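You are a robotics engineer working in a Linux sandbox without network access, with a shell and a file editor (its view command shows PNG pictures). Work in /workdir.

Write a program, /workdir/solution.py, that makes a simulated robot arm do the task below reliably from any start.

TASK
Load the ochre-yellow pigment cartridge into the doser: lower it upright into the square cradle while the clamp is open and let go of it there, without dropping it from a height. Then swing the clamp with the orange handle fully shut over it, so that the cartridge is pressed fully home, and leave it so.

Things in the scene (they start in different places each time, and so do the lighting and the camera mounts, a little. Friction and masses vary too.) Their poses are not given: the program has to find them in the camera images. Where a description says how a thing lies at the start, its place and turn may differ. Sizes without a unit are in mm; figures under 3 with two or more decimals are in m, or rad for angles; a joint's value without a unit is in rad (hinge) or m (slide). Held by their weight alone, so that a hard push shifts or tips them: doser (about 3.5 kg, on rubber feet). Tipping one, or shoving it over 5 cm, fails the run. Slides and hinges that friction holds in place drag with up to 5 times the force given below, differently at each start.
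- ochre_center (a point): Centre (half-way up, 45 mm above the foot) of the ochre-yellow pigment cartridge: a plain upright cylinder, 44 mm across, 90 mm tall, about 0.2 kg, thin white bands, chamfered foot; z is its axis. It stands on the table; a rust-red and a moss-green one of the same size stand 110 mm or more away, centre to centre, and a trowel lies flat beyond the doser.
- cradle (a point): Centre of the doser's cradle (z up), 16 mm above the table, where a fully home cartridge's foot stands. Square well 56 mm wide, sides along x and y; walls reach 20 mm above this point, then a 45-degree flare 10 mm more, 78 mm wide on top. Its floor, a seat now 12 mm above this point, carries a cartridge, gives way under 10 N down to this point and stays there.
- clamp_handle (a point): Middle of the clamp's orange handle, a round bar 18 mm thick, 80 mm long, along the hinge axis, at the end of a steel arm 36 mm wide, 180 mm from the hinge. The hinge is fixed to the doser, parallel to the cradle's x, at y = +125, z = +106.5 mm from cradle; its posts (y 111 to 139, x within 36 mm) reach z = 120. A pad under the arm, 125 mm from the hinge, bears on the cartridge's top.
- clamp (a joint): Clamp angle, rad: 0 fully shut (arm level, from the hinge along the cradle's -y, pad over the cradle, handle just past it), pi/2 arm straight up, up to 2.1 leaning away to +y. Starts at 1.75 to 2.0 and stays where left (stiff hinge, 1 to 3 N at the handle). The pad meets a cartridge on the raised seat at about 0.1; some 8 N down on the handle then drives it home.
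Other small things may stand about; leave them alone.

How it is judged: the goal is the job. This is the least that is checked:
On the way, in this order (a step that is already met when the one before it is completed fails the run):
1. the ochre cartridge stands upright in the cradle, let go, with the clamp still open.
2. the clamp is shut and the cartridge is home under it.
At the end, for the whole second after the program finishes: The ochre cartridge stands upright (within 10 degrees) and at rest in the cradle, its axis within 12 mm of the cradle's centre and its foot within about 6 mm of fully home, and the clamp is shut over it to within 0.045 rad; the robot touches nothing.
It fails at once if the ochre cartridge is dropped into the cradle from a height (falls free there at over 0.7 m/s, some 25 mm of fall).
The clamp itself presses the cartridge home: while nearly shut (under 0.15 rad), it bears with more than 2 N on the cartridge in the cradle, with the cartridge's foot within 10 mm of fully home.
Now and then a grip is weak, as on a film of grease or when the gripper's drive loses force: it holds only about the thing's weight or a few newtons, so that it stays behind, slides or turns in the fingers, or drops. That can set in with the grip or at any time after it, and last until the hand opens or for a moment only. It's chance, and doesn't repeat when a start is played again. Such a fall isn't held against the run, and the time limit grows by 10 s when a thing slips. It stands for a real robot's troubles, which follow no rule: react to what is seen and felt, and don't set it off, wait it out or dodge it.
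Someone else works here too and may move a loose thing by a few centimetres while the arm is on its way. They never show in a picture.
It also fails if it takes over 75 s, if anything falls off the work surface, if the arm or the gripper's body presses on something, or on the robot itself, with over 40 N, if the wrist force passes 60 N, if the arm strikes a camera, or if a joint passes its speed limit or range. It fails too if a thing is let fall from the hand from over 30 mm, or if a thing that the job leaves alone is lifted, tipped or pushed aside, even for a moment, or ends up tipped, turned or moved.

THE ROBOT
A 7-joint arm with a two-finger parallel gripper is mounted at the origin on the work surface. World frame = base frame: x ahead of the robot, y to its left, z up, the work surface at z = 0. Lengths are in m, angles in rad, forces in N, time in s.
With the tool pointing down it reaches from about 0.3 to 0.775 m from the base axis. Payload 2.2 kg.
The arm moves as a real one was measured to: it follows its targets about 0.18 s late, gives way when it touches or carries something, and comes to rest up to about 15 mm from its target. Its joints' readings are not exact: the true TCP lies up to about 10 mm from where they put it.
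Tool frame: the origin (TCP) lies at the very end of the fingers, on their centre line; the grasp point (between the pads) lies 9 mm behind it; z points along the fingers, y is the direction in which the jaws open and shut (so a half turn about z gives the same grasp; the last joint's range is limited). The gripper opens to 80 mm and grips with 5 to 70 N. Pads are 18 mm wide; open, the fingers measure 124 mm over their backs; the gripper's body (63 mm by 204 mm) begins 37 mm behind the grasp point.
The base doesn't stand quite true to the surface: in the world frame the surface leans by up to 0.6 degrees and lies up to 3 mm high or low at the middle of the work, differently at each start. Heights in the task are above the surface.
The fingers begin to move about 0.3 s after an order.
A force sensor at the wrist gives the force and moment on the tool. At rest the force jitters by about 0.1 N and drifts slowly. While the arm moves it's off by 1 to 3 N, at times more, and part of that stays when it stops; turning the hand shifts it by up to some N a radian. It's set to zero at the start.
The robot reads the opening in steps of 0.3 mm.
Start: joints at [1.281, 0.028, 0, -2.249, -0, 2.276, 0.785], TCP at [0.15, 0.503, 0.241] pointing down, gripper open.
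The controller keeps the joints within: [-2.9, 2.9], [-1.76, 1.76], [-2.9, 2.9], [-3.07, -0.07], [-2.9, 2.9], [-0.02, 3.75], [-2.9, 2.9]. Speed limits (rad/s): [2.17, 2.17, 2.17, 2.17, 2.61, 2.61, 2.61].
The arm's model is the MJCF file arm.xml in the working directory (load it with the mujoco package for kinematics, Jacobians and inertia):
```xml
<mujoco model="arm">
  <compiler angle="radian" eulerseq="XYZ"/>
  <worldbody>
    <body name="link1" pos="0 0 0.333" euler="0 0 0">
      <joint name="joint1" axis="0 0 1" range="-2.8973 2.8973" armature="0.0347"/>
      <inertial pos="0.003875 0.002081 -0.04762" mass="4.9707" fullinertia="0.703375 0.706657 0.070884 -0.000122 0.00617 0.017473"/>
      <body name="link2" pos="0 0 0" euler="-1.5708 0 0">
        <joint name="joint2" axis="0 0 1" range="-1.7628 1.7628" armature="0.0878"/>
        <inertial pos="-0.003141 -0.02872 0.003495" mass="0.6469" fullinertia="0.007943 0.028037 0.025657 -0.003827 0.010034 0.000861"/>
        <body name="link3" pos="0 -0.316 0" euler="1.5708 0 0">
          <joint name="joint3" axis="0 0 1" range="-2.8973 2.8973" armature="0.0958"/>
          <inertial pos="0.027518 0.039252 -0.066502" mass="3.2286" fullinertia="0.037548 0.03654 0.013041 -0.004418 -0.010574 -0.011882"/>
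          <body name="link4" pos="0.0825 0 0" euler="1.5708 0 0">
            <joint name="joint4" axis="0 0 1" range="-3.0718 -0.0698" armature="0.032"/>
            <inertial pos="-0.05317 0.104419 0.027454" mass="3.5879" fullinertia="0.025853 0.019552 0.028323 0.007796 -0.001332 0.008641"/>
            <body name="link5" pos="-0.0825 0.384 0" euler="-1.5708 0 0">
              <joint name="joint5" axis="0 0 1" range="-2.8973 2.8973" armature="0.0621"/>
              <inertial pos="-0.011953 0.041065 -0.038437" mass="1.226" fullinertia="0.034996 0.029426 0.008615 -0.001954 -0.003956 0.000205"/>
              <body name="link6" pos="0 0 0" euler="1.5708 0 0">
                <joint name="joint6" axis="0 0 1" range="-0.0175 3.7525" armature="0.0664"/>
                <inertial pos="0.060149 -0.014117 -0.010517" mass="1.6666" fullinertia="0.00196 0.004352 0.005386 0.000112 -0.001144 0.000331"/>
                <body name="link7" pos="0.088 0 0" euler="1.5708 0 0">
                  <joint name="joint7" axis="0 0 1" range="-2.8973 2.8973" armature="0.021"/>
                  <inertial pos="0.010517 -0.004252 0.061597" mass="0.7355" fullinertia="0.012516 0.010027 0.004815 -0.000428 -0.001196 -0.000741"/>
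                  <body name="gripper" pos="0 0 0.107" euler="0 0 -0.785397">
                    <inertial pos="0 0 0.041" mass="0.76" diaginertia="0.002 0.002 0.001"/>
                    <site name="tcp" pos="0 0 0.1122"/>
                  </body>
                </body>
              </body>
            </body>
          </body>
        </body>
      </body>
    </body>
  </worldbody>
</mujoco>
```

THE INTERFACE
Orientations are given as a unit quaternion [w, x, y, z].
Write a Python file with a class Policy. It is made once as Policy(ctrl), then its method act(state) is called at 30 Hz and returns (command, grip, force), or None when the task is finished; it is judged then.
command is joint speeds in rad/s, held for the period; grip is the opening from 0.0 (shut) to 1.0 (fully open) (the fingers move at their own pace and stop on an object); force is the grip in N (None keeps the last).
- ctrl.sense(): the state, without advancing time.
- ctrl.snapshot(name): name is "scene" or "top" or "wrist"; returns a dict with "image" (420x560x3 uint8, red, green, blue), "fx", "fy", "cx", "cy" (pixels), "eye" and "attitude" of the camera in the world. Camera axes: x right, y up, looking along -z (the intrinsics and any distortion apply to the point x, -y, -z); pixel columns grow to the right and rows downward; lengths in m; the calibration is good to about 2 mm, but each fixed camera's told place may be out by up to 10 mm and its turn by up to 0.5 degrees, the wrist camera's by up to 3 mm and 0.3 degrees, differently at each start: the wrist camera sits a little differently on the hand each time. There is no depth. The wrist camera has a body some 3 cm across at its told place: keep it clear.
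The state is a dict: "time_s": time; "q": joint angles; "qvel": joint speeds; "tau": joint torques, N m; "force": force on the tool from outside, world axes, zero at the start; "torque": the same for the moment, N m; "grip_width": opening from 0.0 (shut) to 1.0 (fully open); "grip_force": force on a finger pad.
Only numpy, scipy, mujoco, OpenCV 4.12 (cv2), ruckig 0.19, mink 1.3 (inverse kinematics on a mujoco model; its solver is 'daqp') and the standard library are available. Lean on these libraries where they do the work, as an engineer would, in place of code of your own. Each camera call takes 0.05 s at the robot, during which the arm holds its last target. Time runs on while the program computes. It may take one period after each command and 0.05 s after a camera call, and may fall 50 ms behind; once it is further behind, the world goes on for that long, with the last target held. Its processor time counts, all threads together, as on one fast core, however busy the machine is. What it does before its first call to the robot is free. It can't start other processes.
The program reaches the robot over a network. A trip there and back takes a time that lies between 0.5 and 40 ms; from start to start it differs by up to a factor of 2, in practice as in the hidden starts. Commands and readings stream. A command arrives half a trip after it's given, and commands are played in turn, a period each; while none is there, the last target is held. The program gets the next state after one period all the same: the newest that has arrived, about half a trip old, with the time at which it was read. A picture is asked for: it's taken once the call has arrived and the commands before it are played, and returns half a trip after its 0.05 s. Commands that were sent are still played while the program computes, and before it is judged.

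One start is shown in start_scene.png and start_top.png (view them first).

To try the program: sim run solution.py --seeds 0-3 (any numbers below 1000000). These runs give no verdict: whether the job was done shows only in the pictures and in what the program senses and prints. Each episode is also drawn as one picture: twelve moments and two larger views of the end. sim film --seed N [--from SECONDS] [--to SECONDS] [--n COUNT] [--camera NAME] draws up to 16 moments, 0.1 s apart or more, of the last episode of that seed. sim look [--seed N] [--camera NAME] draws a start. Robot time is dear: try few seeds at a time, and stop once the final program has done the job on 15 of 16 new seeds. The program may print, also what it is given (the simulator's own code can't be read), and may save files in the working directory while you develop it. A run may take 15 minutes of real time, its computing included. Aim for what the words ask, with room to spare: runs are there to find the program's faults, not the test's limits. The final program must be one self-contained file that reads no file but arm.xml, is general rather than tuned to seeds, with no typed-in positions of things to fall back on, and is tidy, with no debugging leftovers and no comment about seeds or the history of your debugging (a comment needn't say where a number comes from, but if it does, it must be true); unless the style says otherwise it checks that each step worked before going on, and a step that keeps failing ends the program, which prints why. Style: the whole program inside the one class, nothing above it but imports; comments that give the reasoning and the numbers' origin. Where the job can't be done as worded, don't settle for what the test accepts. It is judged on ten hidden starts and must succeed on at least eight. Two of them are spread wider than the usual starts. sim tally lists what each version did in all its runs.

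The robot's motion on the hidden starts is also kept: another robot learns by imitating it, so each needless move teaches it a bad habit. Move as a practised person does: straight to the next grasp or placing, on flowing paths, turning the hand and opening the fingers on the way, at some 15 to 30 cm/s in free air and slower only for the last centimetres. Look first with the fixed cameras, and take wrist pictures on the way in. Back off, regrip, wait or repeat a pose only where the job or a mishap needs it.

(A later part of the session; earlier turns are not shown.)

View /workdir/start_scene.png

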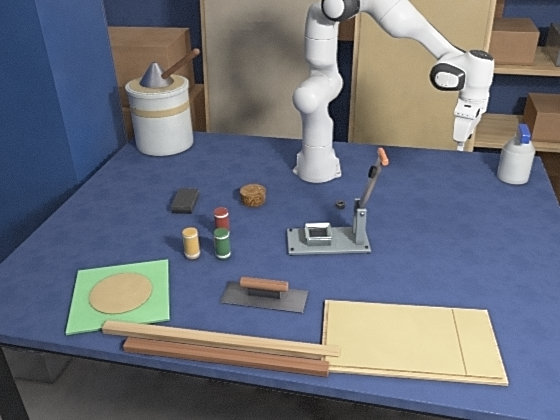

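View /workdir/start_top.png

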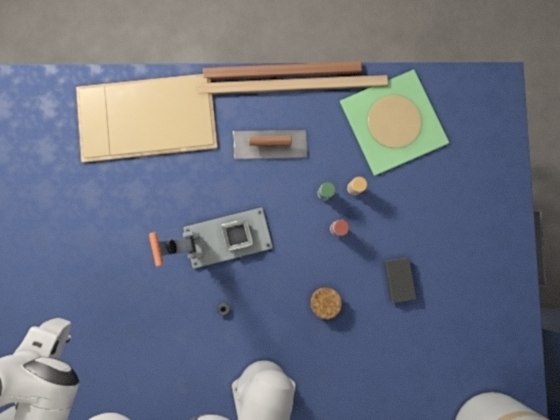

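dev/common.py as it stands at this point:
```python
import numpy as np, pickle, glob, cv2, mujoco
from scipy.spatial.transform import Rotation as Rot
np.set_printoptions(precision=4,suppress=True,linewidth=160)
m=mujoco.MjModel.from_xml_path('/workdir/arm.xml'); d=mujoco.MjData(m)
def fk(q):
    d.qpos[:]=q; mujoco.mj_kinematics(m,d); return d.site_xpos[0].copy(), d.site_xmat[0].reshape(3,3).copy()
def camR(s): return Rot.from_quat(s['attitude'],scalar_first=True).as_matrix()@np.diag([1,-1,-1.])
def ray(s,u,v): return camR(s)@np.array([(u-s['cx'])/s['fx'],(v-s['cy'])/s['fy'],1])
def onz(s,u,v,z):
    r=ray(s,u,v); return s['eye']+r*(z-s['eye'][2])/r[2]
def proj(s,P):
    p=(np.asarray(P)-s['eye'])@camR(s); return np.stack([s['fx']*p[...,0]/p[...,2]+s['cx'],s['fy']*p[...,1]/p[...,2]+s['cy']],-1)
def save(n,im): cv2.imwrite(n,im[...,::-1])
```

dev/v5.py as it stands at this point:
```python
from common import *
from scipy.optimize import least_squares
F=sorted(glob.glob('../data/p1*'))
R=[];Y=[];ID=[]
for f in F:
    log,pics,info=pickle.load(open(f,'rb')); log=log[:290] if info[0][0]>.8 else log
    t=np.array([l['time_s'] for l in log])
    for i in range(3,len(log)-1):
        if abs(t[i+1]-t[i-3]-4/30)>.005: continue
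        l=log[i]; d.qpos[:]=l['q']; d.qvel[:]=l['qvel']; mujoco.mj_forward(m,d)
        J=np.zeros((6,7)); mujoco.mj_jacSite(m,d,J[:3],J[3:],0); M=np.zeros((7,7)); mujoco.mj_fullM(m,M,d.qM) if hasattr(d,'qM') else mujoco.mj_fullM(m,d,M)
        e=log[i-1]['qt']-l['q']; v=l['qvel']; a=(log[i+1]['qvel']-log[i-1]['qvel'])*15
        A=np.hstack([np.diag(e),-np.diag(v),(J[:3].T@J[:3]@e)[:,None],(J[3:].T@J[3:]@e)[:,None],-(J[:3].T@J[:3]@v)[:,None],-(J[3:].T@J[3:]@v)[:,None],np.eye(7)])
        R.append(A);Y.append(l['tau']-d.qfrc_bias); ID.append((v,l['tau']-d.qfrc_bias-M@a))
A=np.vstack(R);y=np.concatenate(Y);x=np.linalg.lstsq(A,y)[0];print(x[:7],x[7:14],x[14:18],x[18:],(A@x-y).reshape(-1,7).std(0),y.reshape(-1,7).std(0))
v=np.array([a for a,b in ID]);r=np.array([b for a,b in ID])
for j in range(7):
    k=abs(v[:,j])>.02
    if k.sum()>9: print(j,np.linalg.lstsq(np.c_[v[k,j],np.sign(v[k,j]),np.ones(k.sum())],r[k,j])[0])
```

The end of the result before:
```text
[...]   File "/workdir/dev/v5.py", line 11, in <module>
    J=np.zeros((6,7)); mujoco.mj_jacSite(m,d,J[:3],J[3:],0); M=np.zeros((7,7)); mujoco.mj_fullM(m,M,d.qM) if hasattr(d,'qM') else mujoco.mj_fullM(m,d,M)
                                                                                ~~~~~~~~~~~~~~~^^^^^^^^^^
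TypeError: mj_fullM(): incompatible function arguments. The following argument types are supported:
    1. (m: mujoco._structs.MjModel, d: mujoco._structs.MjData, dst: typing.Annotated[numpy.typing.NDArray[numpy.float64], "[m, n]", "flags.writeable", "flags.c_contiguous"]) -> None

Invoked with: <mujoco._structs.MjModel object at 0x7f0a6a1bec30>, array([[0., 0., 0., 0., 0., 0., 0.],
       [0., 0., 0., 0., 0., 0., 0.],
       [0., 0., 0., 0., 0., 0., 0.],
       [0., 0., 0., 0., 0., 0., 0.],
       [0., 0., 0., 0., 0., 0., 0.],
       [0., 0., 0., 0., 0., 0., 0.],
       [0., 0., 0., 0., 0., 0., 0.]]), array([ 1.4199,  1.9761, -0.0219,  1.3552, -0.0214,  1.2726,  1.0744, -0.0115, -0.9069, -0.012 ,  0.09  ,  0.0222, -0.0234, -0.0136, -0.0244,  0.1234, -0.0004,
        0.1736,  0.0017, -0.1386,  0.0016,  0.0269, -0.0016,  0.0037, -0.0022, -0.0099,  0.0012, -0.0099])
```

```bash
cd /workdir/dev; sed -i "s/mujoco.mj_fullM(m,M,d.qM) if hasattr(d,'qM') else //" v5.py; python v5.py
```

```text
[    34.4217     25.0331     34.2254     12.8149 -15072.362      24.2413     16.4996] [  7.7324   4.4038 -32.4142   3.7397   6.6944   3.7471   3.2055] [225.1859   4.6138  31.9403   0.6921] [-0.1616 -0.649  -0.0731  0.4794 -0.1664  0.0862 -0.0184] [0.302  0.3632 0.2182 0.3666 0.1444 0.1994 0.1059] [0.7328 1.3051 0.5727 1.0922 0.1605 0.506  0.3773]
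0 [ 0.2239  0.7783 -0.1754]
1 [-0.2606  1.308  -1.2899]
3 [0.635  0.9336 0.9766]
5 [-0.1803  0.6086  0.0133]
6 [0.0721 0.5121 0.0067]
```

```bash
cd /workdir; cat > solution.py <<'E'
import cv2
import mink
import mujoco
import numpy as np
import ruckig
from scipy.interpolate import BSpline
from scipy.optimize import least_squares
from scipy.spatial.transform import Rotation


class Policy:
    """Loads the ochre cartridge into the doser's cradle and shuts the clamp on it.

    The top camera gives rough places; wrist pictures taken on the way refine them. The wrist
    camera's pose comes from the same joint readings as the TCP's, so close to a thing their
    error cancels. The job is one generator that yields a command per period.

    A hand pose is (x, y, z, yaw, lean): yaw is the heading of the tool's x axis (the camera's
    side), and lean tips the wrist towards that side, about the axis of the jaws.
    A doser pose is (x, y, z, yaw) of the cradle. Lengths are in m.
    """

    DT = 1 / 30
    UP = np.array([0.0, 0.0, 1.0])

    # Sizes from the task.
    RADIUS, LENGTH = 0.022, 0.090
    CRADLE_Z, SEAT, RIM = 0.016, 0.012, 0.030
    HINGE = np.array([0.0, 0.125, 0.1065])
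    LEVER, BAR_RADIUS, BAR_LENGTH = 0.180, 0.009, 0.080
    OPENING, PAD_BACK = 0.080, 0.009
    # The doser's base plate in the cradle's frame, measured in wrist pictures.
    PLATE = np.array([[x, y, z] for x in (-0.065, 0.065) for y in (-0.085, 0.155) for z in (-0.011, 0.0)])

    # Pads 22 mm below the top leave 15 mm between the gripper's body and the cartridges' tops.
    GRASP_DEPTH = 0.022
    GRIP_FORCE = 40.0
    CRUISE = 0.27
    # Measured in free air: the arm's lag, and the target offset that each joint's friction takes up.
    LAG = 0.22
    STICTION = np.array([0.007, 0.012, 0.007, 0.012, 0.012, 0.018, 0.022])

    def __init__(self, ctrl):
        self.ctrl = ctrl
        cv2.setNumThreads(1)
        self.model = mujoco.MjModel.from_xml_path("arm.xml")
        self.data = mujoco.MjData(self.model)
        self.ik = mink.Configuration(self.model)
        self.reach_task = mink.FrameTask("tcp", "site", position_cost=1.0, orientation_cost=0.3)
        # The spare joint is spent on keeping the elbow upright.
        self.elbow_task = mink.PostureTask(self.model, cost=[0, 0, 0.02, 0, 0, 0, 0])
        self.elbow_task.set_target(np.zeros(7))
        self.limits = [mink.ConfigurationLimit(self.model, min_distance_from_limits=0.06),
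                       mink.VelocityLimit(self.model, {f"joint{i}": 1.6 for i in range(1, 8)})]
        self.trim = np.zeros(6)
        self.trim_gain = np.ones(6)
        self.breakaway = np.zeros(7)
        self.shift = np.zeros(3)
        self.pace = self.CRUISE
        self.grip = 1.0
        self.job = self.do_job()

    def act(self, state):
        self.state = state
        self.data.qpos[:] = state["q"]
        mujoco.mj_kinematics(self.model, self.data)
        self.tcp = self.data.site_xpos[0].copy()
        self.tool = self.data.site_xmat[0].reshape(3, 3).copy()
        self.width = state["grip_width"] * self.OPENING
        self.force = np.asarray(state["force"])
        try:
            return next(self.job, None)
        except RuntimeError as why:
            print(f"Giving up at {state['time_s']:.1f} s: {why}")
            return None

    # ------------------------------------------------------------------ geometry

    @staticmethod
    def turn(yaw):
        c, s = np.cos(yaw), np.sin(yaw)
        return np.array([[c, -s, 0], [s, c, 0], [0, 0, 1]])

    def attitude(self, pose):
        c, s = np.cos(pose[4]), np.sin(pose[4])
        return self.turn(pose[3]) @ np.array([[c, 0, -s], [0, -1, 0], [-s, 0, -c]])

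    def on_doser(self, points, doser=None):
        doser = self.doser if doser is None else doser
        return doser[:3] + np.asarray(points) @ self.turn(doser[3]).T

    def in_doser(self, points):
        return (np.asarray(points) - self.doser[:3]) @ self.turn(self.doser[3])

    def handle_at(self, angle):
        """The handle's middle in the doser's frame."""
        return self.HINGE + self.LEVER * np.array([0, -np.cos(angle), np.sin(angle)])

    @staticmethod
    def cylinder(centre, axis, rings):
        """Vertices of a body of revolution; rings are (radius, distance along the axis)."""
        across = np.linalg.svd(axis[None])[2][1:]
        turns = np.linspace(0, 2 * np.pi, 24, endpoint=False)
        circle = np.c_[np.cos(turns), np.sin(turns)] @ across
        return np.vstack([centre + along * axis + radius * circle for radius, along in rings])

    # ------------------------------------------------------------------ vision

    def picture(self, name):
        shot = dict(self.ctrl.snapshot(name))
        # With y and z flipped the camera's axes run along columns, rows and depth.
        shot["axes"] = Rotation.from_quat(shot["attitude"], scalar_first=True).as_matrix() * [1, -1, -1]
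        shot["hsv"] = cv2.cvtColor(shot["image"], cv2.COLOR_RGB2HSV)
        shot["clear"] = np.full(shot["image"].shape[:2], 255, np.uint8)
        if name == "wrist":
            self.mask_fingers(shot)
        return shot
E
cat > dev/tune.py <<'E'
from common import *
import mink
Kq=np.array([40,30,50,25,35,25,10.]);Dq=np.array([4,6,5,5,3,2,1.]);Kx=np.array([400]*3+[15]*3);Dx=np.array([37]*3+[2]*3)
mm=mujoco.MjModel.from_xml_path('/workdir/arm.xml'); mm.opt.timestep=1/600; mm.opt.integrator=3
mm.dof_frictionloss[:]=[.8,1.3,.8,1.0,.5,.6,.5]; mm.dof_solref[:]=[.004,1]; mm.dof_solimp[:,:2]=.99; mm.dof_damping[:]=Dq+[4,2,2,2,1,1,1]
bias=np.array([0,-.6,0,.5,0,0,0])
DT=1/30; ST=np.array([0.007, 0.012, 0.007, 0.012, 0.012, 0.018, 0.022])
def run(k,ff,v0,LAG=.22,fs=.5,load=0):
    dd=mujoco.MjData(mm); q0=np.array([-.3,.3,0,-2.2,0,2.5,-1]); dd.qpos[:]=q0; cfg=mink.Configuration(m); cfg.update(q0)
    task=mink.FrameTask('tcp','site',1.,.3); post=mink.PostureTask(m,cost=[0,0,.02,0,0,0,0]); post.set_target(np.zeros(7))
    p0,R0=fk(q0); qt=q0.copy(); trim=np.zeros(6); mod=p0.copy(); br=np.zeros(7); qs=[q0]*2; out=[]; J=np.zeros((6,7))
    for i in range(120):
        t=i*DT; s=lambda a,b:(lambda u:u*u*(3-2*u))(np.clip((t-a)/(b-a),0,1))
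        ref=p0+np.array([-.05,.25,.04])*s(0,1.5)+np.array([0,0,-.1])*s(1.1,2.8)
        p,R=fk(qs[-2]); e=np.r_[mod-p,Rot.from_matrix(R0@R.T).as_rotvec()]; mod+=(ref-mod)*DT/LAG; trim+=k*DT*np.clip(e,-np.r_[[.004]*3,[.02]*3],np.r_[[.004]*3,[.02]*3])
        task.set_target(mink.SE3.from_rotation_and_translation(mink.SO3.from_matrix(Rot.from_rotvec(trim[3:]).as_matrix()@R0),ref+trim[:3]))
        v=mink.solve_ik(cfg,[task,post],DT,'daqp',damping=1e-6); cfg.integrate_inplace(v,DT)
        db=fs*(ff*ST*np.tanh(v/v0)-br); br+=db; v=v+db/DT
        for j in range(20):
            qt+=v/600; mujoco.mj_step1(mm,dd); mujoco.mj_jacSite(mm,dd,J[:3],J[3:],0)
            dd.qfrc_applied[:]=dd.qfrc_bias+bias+Kq*(qt-dd.qpos)+J.T@(Kx*(J@(qt-dd.qpos))-Dx*(J@dd.qvel))+J[2]*load; mujoco.mj_step2(mm,dd)
        qs.append(dd.qpos.copy()); out.append(np.r_[(fk(dd.qpos)[0]-ref)*1e3,np.degrees(np.linalg.norm(e[3:]))])
    return np.array(out)
for a in [(0,0,.03),(0,1,.03),(2,0,.03),(3,0,.03),(2,1,.03),(3,1,.03),(2,1,.015),(3,.7,.02),(4,.7,.03)]:
    o=run(*a,load=-2); print(a,*[o[i].round(1) for i in (57,66,75,90,100,119)])
E
cd dev; python tune.py
```

```text
(0, 0, 0.03) [-0.5 -0.7 17.2  1.3] [-1.4 -0.9 16.5  1.2] [-1.9 -1.  12.6  1.2] [-2.9 -1.2  3.7  1.2] [-2.8 -1.1  3.7  1.2] [-2.8 -1.2  3.7  1.1]
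(0, 1, 0.03) [-2.8 -0.4 10.4  1.1] [-1.1 -0.1 11.8  0.8] [-0.5  0.1 10.1  0.8] [-2.9 -0.3  1.6  0.8] [-2.9 -0.4  1.6  0.8] [-2.9 -0.4  1.6  0.8]
(2, 0, 0.03) [-6.3 -3.8 20.5  0.6] [-5.5 -3.8 17.1  0.6] [-5.9 -3.7 11.   0.6] [-2.2 -0.7  2.3  0.3] [-0.1  0.1  2.1  0.3] [0.1 0.2 0.2 0.2]
(3, 0, 0.03) [-5.7 -5.8 18.8  0.7] [-4.8 -5.4 13.7  0.7] [-4.2 -2.9  8.8  0.5] [1.5 0.6 2.  0.1] [1.8 0.7 2.  0.1] [ 1.3  0.6 -0.2  0.2]
(2, 1, 0.03) [ 0.5 -5.1 17.3  0.9] [ 0.5 -4.8 14.8  0.7] [-1.1 -2.9 10.3  0.5] [-2.3 -1.6  1.9  0.3] [-1.1 -0.8  2.5  0.1] [-0.6 -0.4  0.9  0.2]
(3, 1, 0.03) [ 0.9 -7.2 16.5  0.8] [-0.3 -5.2 11.8  0.2] [-1.4 -2.2  8.6  0.1] [-1.4 -1.1  3.   0.3] [-0.7 -0.4  2.2  0.2] [-0.3 -0.2  0.7  0.1]
(2, 1, 0.015) [ 1.7 -5.2 18.5  1.2] [ 1.  -3.9 16.3  1. ] [-1.1 -2.3 10.9  0.5] [-2.  -1.5  1.3  0.3] [-0.6 -0.9  1.8  0.1] [-0.7 -0.5  0.9  0.2]
(3, 0.7, 0.02) [ 0.2 -6.7 18.3  0.8] [-0.6 -4.8 13.5  0.3] [-2.  -2.   8.5  0.1] [-0.9 -0.9  2.6  0.3] [-0.5 -0.3  1.9  0.2] [-0.2 -0.1  0.5  0.1]
(4, 0.7, 0.03) [ 0.1 -8.9 14.6  0.4] [-1.  -5.8  8.9  0.2] [-1.3 -1.4  8.6  0. ] [-0.9 -0.3  3.1  0.3] [-0.2 -0.2  1.6  0.1] [-0.  -0.1  0.4  0. ]
```

```bash
cd /workdir; cat >> solution.py <<'E'

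    def mask_fingers(self, shot):
        """Strikes the fingers out of a wrist picture, with a margin for the camera's mounting."""
        # The camera's told place on the hand is the same in every picture.
        eye, axes = self.camera_mount
        on_hand = dict(shot, eye=eye, axes=axes)
        for side in (-1, 1):
            box = [[x, side * (self.width / 2 + y), z] for x in (-0.015, 0.015)
                   for y, z in ((-0.004, 0.003), (0.022, 0.003), (-0.004, -0.04), (0.04, -0.04))]
            hull = cv2.convexHull(self.project(on_hand, np.array(box)).astype(np.int32))
            cv2.fillConvexPoly(shot["clear"], hull, 0)

    @staticmethod
    def project(shot, points):
        local = (points - shot["eye"]) @ shot["axes"]
        depth = np.maximum(local[..., 2:], 0.01)
        return local[..., :2] / depth * [shot["fx"], shot["fy"]] + [shot["cx"], shot["cy"]]

    @staticmethod
    def at_height(shot, pixel, z):
        ray = shot["axes"] @ [(pixel[0] - shot["cx"]) / shot["fx"], (pixel[1] - shot["cy"]) / shot["fy"], 1]
        return shot["eye"] + ray * (z - shot["eye"][2]) / ray[2]

    @staticmethod
    def sample(image, pixels, how=cv2.INTER_NEAREST):
        return cv2.remap(image, pixels.astype(np.float32), None, how)

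    def colour(self, shot, name):
        low, high = self.COLOURS[name]
        return cv2.inRange(shot["hsv"], low, high)

    def fit_outline(self, shot, shape, guess, spread, inside, outside, reach):
        """Fits a convex body, shape(params) -> vertices, to its edges in a picture.

        Edges are sought up to `reach` metres across the predicted outline, where the mask
        `inside` gives way to `outside`. `spread` is the guess's uncertainty, which holds
        whatever the picture can't tell. Returns the params and the share of the visible
        outline that lies on an edge.
        """
        image = shot["image"].astype(np.float32)
        params = np.array(guess, float)
        scale = shot["fx"] / np.linalg.norm(shape(params).mean(0) - shot["eye"])
        for span in (max(reach * scale, 5), max(reach * scale / 2, 4), 4):
            corners = self.project(shot, shape(params))
            hull = cv2.convexHull(corners.astype(np.float32), returnPoints=False).ravel()
            ring = corners[np.r_[hull, hull[0]]]
            run = np.r_[0, np.cumsum(np.linalg.norm(np.diff(ring, axis=0), axis=1))]
            stations = (np.arange(160) + 0.5) / 160 * run[-1]
            side = np.searchsorted(run, stations) - 1
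            along = (ring[side + 1] - ring[side]) / np.diff(run)[side, None]
            points = ring[side] + along * (stations - run[side])[:, None]
            normals = along @ [[0, -1], [1, 0]]

            steps = np.arange(-int(span) - 3, int(span) + 4)
            grid = points[:, None] + steps[:, None] * normals[:, None]
            seen = self.sample(shot["clear"], grid).all(1)
            profile = self.sample(image, grid, cv2.INTER_LINEAR)
            contrast = np.abs(profile[:, 2:] - profile[:, :-2]).sum(2) + 1e-3
            valid = (self.sample(inside, grid)[:, :-6] > 0) & (self.sample(outside, grid)[:, 6:] > 0)
            found = np.flatnonzero(seen & valid.any(1))
            if len(found) < 12:
                return np.array(guess, float), 0.0
            best = (contrast[:, 2:-2] * valid)[found].argmax(1)
            peak = contrast[found[:, None], best[:, None] + [1, 2, 3]] ** 2
            offset = steps[best + 3] + (peak[:, 2] - peak[:, 0]) / peak.sum(1)
            edges = points[found] + offset[:, None] * normals[found]
            first, second = hull[side[found]], np.roll(hull, -1)[side[found]]

            def misses(p):
                pixels = self.project(shot, shape(p))
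                line, arm = pixels[second] - pixels[first], edges - pixels[first]
                return (line[:, 0] * arm[:, 1] - line[:, 1] * arm[:, 0]) / np.linalg.norm(line, axis=1)

            def residuals(p):
                # The square root of a Cauchy loss, so that stray edges count little. Neighbouring
                # points err alike, so together they weigh as 25 independent ones of 1 pixel.
                miss = misses(p) / (span / 4)
                robust = np.sign(miss) * np.sqrt(np.log1p(miss ** 2)) * span / 4
                return np.r_[robust * np.sqrt(25 / len(found)), (p - guess) / spread]

            params = least_squares(residuals, params, x_scale=spread, max_nfev=4, ftol=1e-2).x
        return params, np.sum(np.abs(misses(params)) < 1.5) / max(seen.sum(), 24)

    def fit_doser(self, shot, guess, reach):
        inside, outside = self.colour(shot, "grey"), self.colour(shot, "table")
        height = 0.002 if shot["eye"][2] > 1 else 0.01
        return self.fit_outline(shot, lambda p: self.on_doser(self.PLATE, p), guess,
                                np.array([reach, reach, height, 0.1]), inside, outside, reach)

    def find_doser(self, shot):
        """The cradle is a dark square in a bright rim on a grey plate; the plate gives the turn."""
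        grey = self.colour(shot, "grey").astype(np.float32) / 255
        value = shot["hsv"][..., 2].astype(np.float32)
        per_metre = shot["fx"] / shot["eye"][2]
        well, wall, rim, plate = (int(size * per_metre) | 1 for size in (0.04, 0.06, 0.085, 0.11))
        total = lambda image, size: cv2.boxFilter(image, -1, (size, size), normalize=False)
        ring = (total(value, rim) - total(value, wall)) / (rim ** 2 - wall ** 2)
        score = (ring - total(value, well) / well ** 2) * (total(grey, plate) > 0.75 * plate ** 2)
        patch = np.stack(np.meshgrid(np.arange(-0.09, 0.091, 0.01), np.arange(-0.11, 0.18, 0.01), 0), -1)[:, :, 0]
        on_plate = ((patch >= self.PLATE[0]) & (patch <= self.PLATE[-1])).all(-1)
        fits = []
        for _ in range(6):
            pixel = cv2.minMaxLoc(score)[3]
            cv2.circle(score, pixel, plate, 0, -1)
            x, y, _ = self.at_height(shot, pixel, self.CRADLE_Z + self.SEAT)
            if not self.REACH[0] < np.hypot(x, y) < self.REACH[1]:
                continue
            poses = [np.array([x, y, self.CRADLE_Z, yaw]) for yaw in np.radians(np.arange(-180, 180, 5))]
            greys = [self.sample(grey, self.project(shot, self.on_doser(patch, pose))) for pose in poses]
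            guess = poses[np.argmax([np.sum(g * (2 * on_plate - 1)) for g in greys])]
            fits.append(self.fit_doser(shot, guess, 0.02))
            if fits[-1][1] > 0.6:
                break
        pose, support = max(fits, key=lambda fit: fit[1], default=(None, 0))
        if support < 0.4:
            raise RuntimeError("the doser isn't to be seen")
        return pose

    def look_at_doser(self, shot):
        pose, support = self.fit_doser(shot, self.doser, 0.02)
        if support < 0.4:
            pose, support = self.fit_doser(shot, self.doser, 0.05)
        if support >= 0.4:
            self.doser = pose
        return support >= 0.4

    def fit_handle(self, shot, angles):
        """The clamp's angle and the handle's middle in the world, or None; `angles` are tried first."""
        orange = self.colour(shot, "orange")
        bar = np.linspace(-0.035, 0.035, 15)[:, None] * [1, 0, 0]
        spots = self.on_doser(np.array([self.handle_at(a) for a in angles])[:, None] + bar)
        cover = self.sample(cv2.blur(orange, (7, 7)), self.project(shot, spots)).mean(1)
        angle = angles[np.flatnonzero(cover >= 0.9 * cover.max())].mean()
        rings = [(self.BAR_RADIUS, end * self.BAR_LENGTH / 2) for end in (-1, 1)]
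        body = self.cylinder(np.zeros(3), self.turn(self.doser[3])[:, 0], rings)
        middle = lambda p: self.on_doser(self.handle_at(p[0])) + p[1:]
        fit, support = self.fit_outline(shot, lambda p: middle(p) + body, [angle, 0, 0, 0],
                                        np.array([0.2, 0.004, 0.004, 0.004]), orange, ~orange, 0.012)
        return (fit[0], middle(fit)) if support > 0.4 else None

    def fit_cartridge(self, shot, centre, axis, spread, tilt, reach):
        """Refines the ochre cartridge's centre and axis; returns them with the fit's support."""
        ochre = self.colour(shot, "ochre")
        # The white bands belong to the outline, but nothing else that is white does.
        near = int(0.012 * shot["fx"] / np.linalg.norm(centre - shot["eye"])) * 2 + 1
        inside = ochre | (self.colour(shot, "white") & cv2.dilate(ochre, np.ones((near, near), np.uint8)))
        body = self.cylinder(np.zeros(3), axis, self.PROFILE)
        across = np.linalg.svd(axis[None])[2][1:]
        tip = lambda p: cv2.Rodrigues(p[3:] @ across)[0]
        fit, support = self.fit_outline(shot, lambda p: p[:3] + body @ tip(p).T, np.r_[centre, 0, 0],
                                        np.r_[spread, tilt, tilt], inside, ~inside, reach)
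        return fit[:3], tip(fit) @ axis, support

    def blobs(self, shot, name, z):
        """Centres, taken to be at height z, of cartridge-sized patches of a colour within reach."""
        size = int(0.008 * shot["fx"] / (shot["eye"][2] - z)) | 1
        mask = cv2.morphologyEx(self.colour(shot, name), cv2.MORPH_CLOSE, np.ones((size + 2, size + 2)))
        _, _, stats, pixels = cv2.connectedComponentsWithStats(mask)
        places = []
        for area, pixel in zip(stats[1:, cv2.CC_STAT_AREA], pixels[1:]):
            place = self.at_height(shot, pixel, z)
            area = area * (((place - shot["eye"]) @ shot["axes"][:, 2]) / shot["fx"]) ** 2
            # End-on a cartridge covers 15 square cm, and from its broadest side 43.
            if 6e-4 < area < 65e-4 and self.REACH[0] < np.hypot(*place[:2]) < self.REACH[1]:
                places.append(place)
        return places

    def find_standing(self, shot, z, near=None):
        """The centre of the ochre cartridge standing with its centre at about z, or None."""
        places = self.blobs(shot, "ochre", z + 0.01)
        if near is not None:
            places = [p for p in places if np.linalg.norm((p - near)[:2]) < 0.08]
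        height = 0.002 if shot["eye"][2] > 1 else 0.008
        fits = [self.fit_cartridge(shot, np.r_[p[:2], z], self.UP, [0.02, 0.02, height], 0.005, 0.012)
                for p in places]
        centre, _, support = max(fits, key=lambda fit: fit[2], default=(None, None, 0))
        return centre if support > 0.55 else None

    # ------------------------------------------------------------------ motion

    def command(self):
        """One period's command towards self.pose."""
        # Slow integral action takes out sag and stiction. It compares the arm with a lagged copy
        # of the pose and fades out at speed, where that copy is too rough a model.
        gap = self.pose - self.lagged
        self.lagged += gap * self.DT / self.LAG
        error = np.r_[self.lagged[:3] - self.tcp,
                      Rotation.from_matrix(self.attitude(self.lagged) @ self.tool.T).as_rotvec()]
        speed = np.linalg.norm(gap * self.METRIC) / self.LAG
        bound = np.repeat([0.006, 0.03], 3)
        self.trim += 2.5 * self.DT * self.trim_gain * np.clip(error, -bound, bound) / (1 + (speed / 0.07) ** 2)
        self.trim = np.clip(self.trim, -4 * bound, 4 * bound)

        attitude = Rotation.from_rotvec(self.trim[3:]).as_matrix() @ self.attitude(self.pose)
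        self.reach_task.set_target(mink.SE3.from_rotation_and_translation(
            mink.SO3.from_matrix(attitude), self.pose[:3] + self.trim[:3] + self.push))
        rates = mink.solve_ik(self.ik, [self.reach_task, self.elbow_task], self.DT, "daqp",
                              damping=1e-4, limits=self.limits)
        self.ik.integrate_inplace(rates, self.DT)
        # Each joint's target leads by what its friction takes up, in the direction of travel.
        change = 0.4 * (self.STICTION * np.tanh(rates / 0.03) - self.breakaway)
        self.breakaway += change
        return np.clip(rates + change / self.DT, -1.8, 1.8), self.grip, self.GRIP_FORCE

    def glide(self, corners, finish=0.0):
        """Moves self.pose along a smooth curve that cuts the given corners, a period per step.

        Yields the distance left. Meanwhile the caller may set self.pace, the speed, and
        self.shift, an offset that the rest of the curve takes on smoothly.
        """
        corners = np.vstack([self.pose, *corners])
        degree = min(2, len(corners) - 1)
        knots = np.r_[[0] * degree, np.linspace(0, 1, len(corners) - degree + 1), [1] * degree]
        curve = BSpline(knots, corners, degree)(np.linspace(0, 1, 300))
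        run = np.r_[0, np.cumsum(np.linalg.norm(np.diff(curve, axis=0) * self.METRIC, axis=1) + 1e-9)]
        self.shift, self.pace = np.zeros(3), self.CRUISE
        # Axis 0 is the distance along the curve, the others are the offset.
        timing, now, after = ruckig.Ruckig(4, self.DT), ruckig.InputParameter(4), ruckig.OutputParameter(4)
        now.synchronization = ruckig.Synchronization.No
        now.max_acceleration, now.max_jerk = [0.8, 0.6, 0.6, 0.6], [8.0] * 4
        result = ruckig.Result.Working
        while result == ruckig.Result.Working:
            now.target_position = [run[-1], *self.shift]
            now.max_velocity = [max(self.pace, 0.002), 0.12, 0.12, 0.12]
            result = timing.update(now, after)
            after.pass_to_input(now)
            distance, *offset = after.new_position
            self.pose = np.array([np.interp(distance, run, column) for column in curve.T]) + [*offset, 0, 0]
            yield run[-1] - distance

    def easing(self, left, slow):
        """The pace from which gentle braking comes down to `slow` in the distance left."""
        return min(self.CRUISE, np.sqrt(slow ** 2 + 2 * 0.35 * max(left, 0)))

    def hold(self, seconds, until=lambda: False):
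        for _ in range(round(seconds / self.DT)):
            if until():
                return True
            yield self.command()
        return until()

    def stay_here(self):
        """Drops the lead that the target has over the arm, so that the arm stops where it is."""
        self.pose[:3] = self.lagged[:3] = self.tcp

    def hand_yaw(self):
        """Jaws along the hinge keep the gripper's long body clear of the clamp's posts."""
        return self.doser[3] + np.pi / 2

    # ------------------------------------------------------------------ the job

    def do_job(self):
        self.ik.update(self.state["q"])
        self.pose = np.r_[self.tcp, np.arctan2(self.tool[1, 0], self.tool[0, 0]), 0]
        self.lagged = self.pose.copy()
        top = self.picture("top")
        self.doser = self.find_doser(top)
        handle = self.fit_handle(top, np.arange(1.6, 2.15, 0.02))
        self.clamp = handle[0] if handle else 2.0
        self.cartridge = self.find_standing(top, self.LENGTH / 2)
        if self.cartridge is None:
            raise RuntimeError("the ochre cartridge isn't to be seen")
        self.others = self.blobs(top, "red", 0.07) + self.blobs(top, "green", 0.07)
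        yield from self.pick()
        yield from self.place()
        yield from self.shut()

    def pick(self):
        yaw = self.hand_yaw()
        grasp_z = self.LENGTH / 2 - self.GRASP_DEPTH - self.PAD_BACK
        goal = self.cartridge + grasp_z * self.UP
        handle = self.on_doser(self.handle_at(self.clamp))
        way = (goal - self.pose[:3])[:2]
        length = np.linalg.norm(way)
        way /= length
        abreast = (handle - self.pose[:3])[:2] @ way
        over = lambda s, z: [*(self.pose[:2] + s * way), z, self.pose[3] + (yaw - self.pose[3]) * min(1, s / (0.8 * length)), 0]
        corners = [over(max(abreast - 0.2, 0.03), handle[2] + 0.06), over(min(abreast + 0.2, length), handle[2] + 0.06),
                   [*goal[:2], 0.2, yaw, 0], [*goal, yaw, 0]]
        doser_due, looks = True, [0.22, 0.13, 0.065]
        for left in self.glide(corners):
            yield self.command()
            if doser_due and self.in_doser(self.tcp)[1] < 0.10:
                doser_due = False
                self.look_at_doser(self.picture("wrist"))
            height = self.tcp[2] - goal[2]
            if not doser_due and looks and height < looks[0] and np.linalg.norm((self.tcp - goal)[:2]) < 0.12:
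                looks = [h for h in looks if h < height]
                centre = self.find_standing(self.picture("wrist"), self.cartridge[2], self.cartridge)
                if centre is not None:
                    self.cartridge = centre
                    self.shift = centre + grasp_z * self.UP - goal
            self.pace = self.easing(left - 0.045, 0.07)
        self.grip = 0.0
        yield from self.hold(1.5, lambda: self.state["grip_force"] > 0.7 * self.GRIP_FORCE)

    def look_in_hand(self, shot):
        tool = shot["axes"] @ self.camera_mount[1].T
        tcp = shot["eye"] - tool @ self.camera_mount[0]
        centre, axis, support = self.fit_cartridge(shot, tcp + tool @ self.held[0], tool @ self.held[1], [0.01] * 3, 0.15, 0.01)
        if support > 0.5:
            self.held = ((centre - tcp) @ tool, axis @ tool)

    def place(self):
        yaw = self.hand_yaw()
        self.held = (np.array([0, 0, self.LENGTH / 2 - self.GRASP_DEPTH - self.PAD_BACK]), np.array([0, 0, -1.0]))

        def seated():
            foot = self.held[0] - self.held[1] * self.LENGTH / 2
            return self.on_doser([0, 0, self.SEAT]) - self.attitude([0, 0, 0, yaw, 0]) @ foot

        goal = seated()
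        z = self.pose[2] + 0.125
        corners = [[*self.pose[:2], z, self.pose[3], 0], [*goal[:2], z, yaw, 0], [*goal[:2], goal[2] + 0.03, yaw, 0], [*goal[:2], goal[2] - 0.012, yaw, 0]]
        looks = [0.09, 0.04, 0.012]
        lifted = False
        base = None
        for left in self.glide(corners):
            yield self.command()
            if not lifted and self.tcp[2] > z - 0.07:
                lifted = True
                self.look_in_hand(self.picture("wrist"))
                self.shift = seated() - goal
            off = np.linalg.norm((self.tcp - seated())[:2])
            if lifted and looks and off < looks[0]:
                looks = [h for h in looks if h < off]
                shot = self.picture("wrist")
                self.look_at_doser(shot)
                self.look_in_hand(shot)
                self.shift = seated() - goal
            self.pace = self.easing(left - 0.045, 0.04)
            height = self.tcp[2] - seated()[2]
            if left < 0.05:
                if height > 0.022 or base is None:
                    base = self.force.copy()
                if self.force[2] - base[2] > 3.5:
                    break
        self.stay_here()
        self.grip = 0.85
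        yield from self.hold(1.5, lambda: self.width > 0.056)

    def fingertip_at(self, angle):
        back = np.interp(angle, [0.2, 0.5, 0.9], [0.003, 0.015, 0.018])
        up = np.interp(angle, [0.2, 0.5, 0.9, 1.5], [0.009, 0.007, -0.003, -0.010])
        return self.handle_at(angle) + [0, back, up]

    def shut(self):
        yaw = self.hand_yaw()
        pose = lambda p: np.r_[self.on_doser(p), yaw, 0]
        start = self.fingertip_at(self.clamp)
        top = start[2] + 0.055
        here = self.in_doser(self.pose[:3])
        corners = [pose(here + [0, 0, 0.08]), pose([0, 0.04, top]), pose([0, start[1] + 0.035, top]), pose(start + [0, 0.035, -0.003])]
        corners += [pose(self.fingertip_at(a)) for a in np.linspace(self.clamp, 0.0, 14)]
        looks = ["cart", "handle"]
        for left in self.glide(corners):
            yield self.command()
            here = self.in_doser(self.tcp)
            if "cart" in looks and here[2] > 0.14:
                looks.remove("cart")
                self.grip = 0.0
                shot = self.picture("wrist")
                self.look_at_doser(shot)
                self.find_standing(shot, self.doser[2] + self.SEAT + self.LENGTH / 2, self.doser[:3])
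            if "handle" in looks and here[1] > start[1] - 0.09:
                looks.remove("handle")
                self.fit_handle(self.picture("wrist"), np.arange(1.6, 2.15, 0.02))
            self.pace = min(0.15 if left < 0.45 else 1, self.easing(left - 0.03, 0.05))
        self.trim_gain[2] = 0
        for _ in range(90):
            self.push[2] -= 0.03 * self.DT
            yield self.command()
            if self.force[2] > 38:
                break
        for _ in range(15):
            self.push *= 0.7
            yield self.command()
        self.push[:] = 0
        for left in self.glide([self.pose + [0, 0, 0.07, 0, 0]]):
            yield self.command()
        yield from self.hold(0.3)
        shot = self.picture("wrist")
        self.look_at_doser(shot)
        self.fit_handle(shot, np.arange(-0.04, 0.6, 0.02))
E
python - <<'E'
s=open('/workdir/solution.py').read()
s=s.replace('''    # Pads 22 mm''','''    # The cartridge's outline as (radius, height above the centre); its chamfers are from pictures.
    PROFILE = [(0.018, -0.045), (0.022, -0.041), (0.022, 0.0435), (0.0205, 0.045)]
    # Ranges of OpenCV's hue, saturation and value. Pale wood has the ochre's hue, but a
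    # saturation of 65 to 82 against its 105.
    COLOURS = {"ochre": ((16, 86, 70), (24, 150, 255)), "orange": ((5, 60, 110), (14, 180, 255)),
               "red": ((0, 90, 60), (6, 200, 255)), "green": ((50, 65, 50), (85, 200, 165)),
               "white": ((0, 0, 175), (180, 86, 255)), "grey": ((0, 0, 0), (180, 45, 255)),
               "table": ((100, 50, 20), (125, 255, 255))}
    REACH = (0.25, 0.82)

    # Pads 22 mm''')
s=s.replace('''    # Measured in free''','''    # Along a path a radian of turn counts as 0.2 m.
    METRIC = np.array([1, 1, 1, 0.2, 0.2])
    # Measured in free''')
s=s.replace('''        self.shift = np.zeros(3)
        self.pace''','''        self.push = np.zeros(3)
        self.camera_mount = (np.array([ 0.0772,-0.0145,-0.0922]),np.array([[-0.0009,-0.9337,-0.358 ],[ 1.,-0.001,0.],[-0.0004,-0.358,0.9337]]))
        self.shift = np.zeros(3)
        self.pace''')
open('/workdir/solution.py','w').write(s)
E
cat > dev/off.py <<'E'
from common import *
import sys,os,time; os.chdir('/workdir'); sys.path.insert(0,'/workdir')
from solution import Policy
class C:
    def snapshot(s,n): return s.s
c=C(); P=Policy(c); P.width=.08
def pic(s,n,w=.08): c.s=s; P.width=w; return P.picture(n)
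def draw(im,s,V,col=(0,255,0)):
    h=cv2.convexHull((P.project(s,V)*16).astype(np.int32)); cv2.polylines(im,[h],True,col,1,cv2.LINE_AA,4)
def sheet(n,ims,k=4,f=1):
    ims=list(ims)
    while len(ims)%k: ims.append(ims[0]*0)
    save('/workdir/pics/'+n,cv2.resize(np.vstack([np.hstack(ims[i:i+k]) for i in range(0,len(ims),k)]),None,fx=f,fy=f,interpolation=cv2.INTER_AREA))
E
cat > dev/t1.py <<'E'
from off import *
for f in sorted(glob.glob('data/p0*')):
    s=pic(pickle.load(open(f,'rb'))['top'],'top'); t=time.process_time(); P.doser=P.find_doser(s)
    print(P.doser,P.fit_doser(s,P.doser,.02)[1],P.fit_handle(s,np.arange(1.6,2.15,.02)),P.find_standing(s,.045),len(P.blobs(s,'ochre',.05)),P.blobs(s,'red',.07),P.blobs(s,'green',.07),time.process_time()-t)
ims=[]
for f in sorted(glob.glob('data/p1*')):
    log,pics,info=pickle.load(open(f,'rb')); s=pic(pics[0],'top'); D=P.doser=P.find_doser(s); ch=P.find_standing(s,.045); print('top',D,ch,P.fit_handle(s,np.arange(1.6,2.15,.02)))
    for x in pics[6:]:
        s=pic(x,'wrist'); t=time.process_time(); p,su=P.fit_doser(s,D,.02); t1=time.process_time(); P.doser=p; im=s['image'].copy(); im[s['clear']==0]//=2
        draw(im,s,P.on_doser(P.PLATE)); ims.append(im)
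        ca=P.find_standing(s,.045,ch); t2=time.process_time()
        if ca is not None: draw(im,s,P.cylinder(ca,P.UP,P.PROFILE))
        print(s['eye'],p,round(su,2),ca,P.fit_handle(s,np.arange(1.6,2.15,.02)),round(t1-t,3),round(t2-t1,3))
sheet('a.png',ims[:16],4,.85)
E
cd dev; python t1.py
```

View /workdir/pics/a.png

```text
[ 0.5251  0.0876  0.016  -0.2479] 0.8125 (np.float64(1.952179229667396), array([0.5721, 0.2736, 0.289 ])) [ 0.5958 -0.1624  0.045 ] 1 [array([ 0.5145, -0.3381,  0.07  ])] [] 0.03855034500000021
[ 0.4238  0.054   0.0161 -0.2945] 0.825 (np.float64(1.8543844791735382), array([0.476 , 0.2214, 0.295 ])) [ 0.6455 -0.1559  0.0451] 2 [array([ 0.4939, -0.1944,  0.07  ])] [] 0.047515384999999855
[0.5249 0.167  0.0159 0.2711] 0.85625 (np.float64(1.907571092962108), array([0.4795, 0.3459, 0.2924])) [ 0.4551 -0.0765  0.045 ] 2 [array([ 0.5022, -0.3006,  0.07  ])] [] 0.06115651
[0.5171 0.0407 0.016  0.0514] 0.8625 (np.float64(2.079599435715578), array([0.506 , 0.2528, 0.2791])) [ 0.3993 -0.2971  0.045 ] 2 [array([ 0.643 , -0.2691,  0.07  ])] [array([ 0.6428, -0.3558,  0.07  ])] 0.03498929999999989
[ 0.5899 -0.0502  0.0159 -0.2578] 0.825 (np.float64(2.0454927817183113), array([0.6456, 0.1496, 0.2827])) [ 0.4386 -0.0797  0.0451] 1 [array([ 0.5426, -0.3042,  0.07  ])] [] 0.030171535000000027
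[ 0.5054 -0.0179  0.0159 -0.134 ] 0.84375 (np.float64(1.8631235531325032), array([0.5305, 0.1571, 0.2942])) [ 0.6767 -0.1114  0.0449] 2 [array([0.5732, 0.1873, 0.07  ]), array([ 0.4364, -0.197 ,  0.07  ])] [] 0.04499378199999993
top [ 0.4238  0.054   0.0161 -0.2945] [ 0.6455 -0.1559  0.0451] (np.float64(1.8543844791735382), array([0.476 , 0.2214, 0.295 ]))
[0.3449 0.4412 0.4709] [ 0.445   0.0573  0.0332 -0.269 ] 0.79 None None 0.006 0.002
[0.4154 0.3658 0.4781] [ 0.4422  0.052   0.0356 -0.2675] 0.68 None None 0.006 0.002
[0.4655 0.2845 0.476 ] [ 0.4359  0.0465  0.0327 -0.2651] 0.58 None (np.float64(1.795356804680236), array([0.4748, 0.2051, 0.3068])) 0.007 0.002
[0.4684 0.2071 0.4613] [ 0.4311  0.0325  0.0167 -0.2656] 0.78 None (np.float64(1.851325086612482), array([0.4718, 0.2049, 0.3037])) 0.007 0.002
[0.4464 0.1503 0.4543] [ 0.4283  0.0331  0.0161 -0.2648] 1.0 None None 0.006 0.002
[0.4345 0.124  0.4493] [ 0.4267  0.0332  0.0158 -0.2653] 1.0 None None 0.006 0.002
[0.4255 0.1147 0.2915] [ 0.4249  0.0412  0.0164 -0.2549] 1.0 None None 0.008 0.002
[0.4324 0.1457 0.2119] [ 0.4256  0.0443  0.0165 -0.2507] 0.98 None None 0.007 0.002
[0.4345 0.1459 0.214 ] [ 0.4256  0.0441  0.0165 -0.2508] 0.98 None None 0.008 0.002
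[0.4551 0.1199 0.2456] [ 0.4246  0.0414  0.0159 -0.2532] 1.0 None None 0.007 0.002
[0.4962 0.0659 0.2834] [ 0.422   0.0372  0.0145 -0.2579] 1.0 None None 0.007 0.002
[0.5564 0.0065 0.2957] [ 0.4172  0.0353  0.0178 -0.2605] 0.95 [ 0.6483 -0.1675  0.0533] None 0.007 0.01
[ 0.6148 -0.0464  0.286 ] [ 0.4238  0.054   0.0161 -0.2945] 0.0 [ 0.6444 -0.1695  0.0536] None 0.002 0.012
[ 0.6467 -0.0728  0.2515] [ 0.4238  0.054   0.0161 -0.2945] 0.0 [ 0.6427 -0.1703  0.0525] None 0.002 0.014
[ 0.6509 -0.0742  0.241 ] [ 0.4238  0.054   0.0161 -0.2945] 0.0 [ 0.6425 -0.17    0.0527] None 0.002 0.012
[ 0.6514 -0.0744  0.2008] [ 0.4238  0.054   0.0161 -0.2945] 0.0 [ 0.6421 -0.1693  0.0512] None 0.002 0.014
top [0.5249 0.167  0.0159 0.2711] [ 0.4551 -0.0765  0.045 ] (np.float64(1.907571092962108), array([0.4795, 0.3459, 0.2924]))
[0.3341 0.4693 0.4795] [0.5227 0.1483 0.0344 0.2753] 0.32 None None 0.006 0.002
[0.4058 0.4074 0.476 ] [0.5452 0.1732 0.0188 0.2963] 0.42 None (np.float64(1.7535419133809926), array([0.4986, 0.3223, 0.2941])) 0.006 0.002
[0.4555 0.333  0.4679] [0.5422 0.1678 0.0168 0.291 ] 0.66 None (np.float64(1.7855817498409914), array([0.4926, 0.3226, 0.2951])) 0.006 0.003
[0.4844 0.2691 0.4608] [0.5374 0.1708 0.013  0.2946] 0.71 None None 0.006 0.003
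[0.4979 0.2312 0.4545] [0.5352 0.1701 0.0122 0.2942] 0.78 None None 0.006 0.003
[0.5002 0.225  0.4534] [0.5349 0.17   0.0115 0.2954] 0.77 None None 0.006 0.003
[0.5048 0.2173 0.2902] [0.5376 0.1543 0.0131 0.3057] 0.72 None None 0.006 0.002
[0.4893 0.2485 0.2106] [0.5352 0.1664 0.0131 0.3117] 0.73 None None 0.006 0.002
[0.49   0.2485 0.2125] [0.5342 0.17   0.0132 0.3111] 0.73 None None 0.006 0.002
[0.5188 0.2423 0.2473] [0.5441 0.1365 0.0128 0.306 ] 0.87 None None 0.006 0.002
[0.5827 0.2383 0.2823] [0.5386 0.1497 0.0118 0.2957] 0.77 None None 0.006 0.002
[0.6682 0.2396 0.2955] [0.5293 0.1745 0.0145 0.2896] 0.56 None None 0.005 0.002
[0.6869 0.229  0.1555] [0.5298 0.1684 0.015  0.2804] 0.49 None None 0.006 0.002
[0.7232 0.2295 0.1469] [0.5249 0.167  0.0159 0.2711] 0.0 None None 0.001 0.002
[0.7308 0.2303 0.1421] [0.5249 0.167  0.0159 0.2711] 0.0 None None 0.001 0.002
[0.7388 0.2319 0.1444] [0.5249 0.167  0.0159 0.2711] 0.0 None None 0.001 0.002
```

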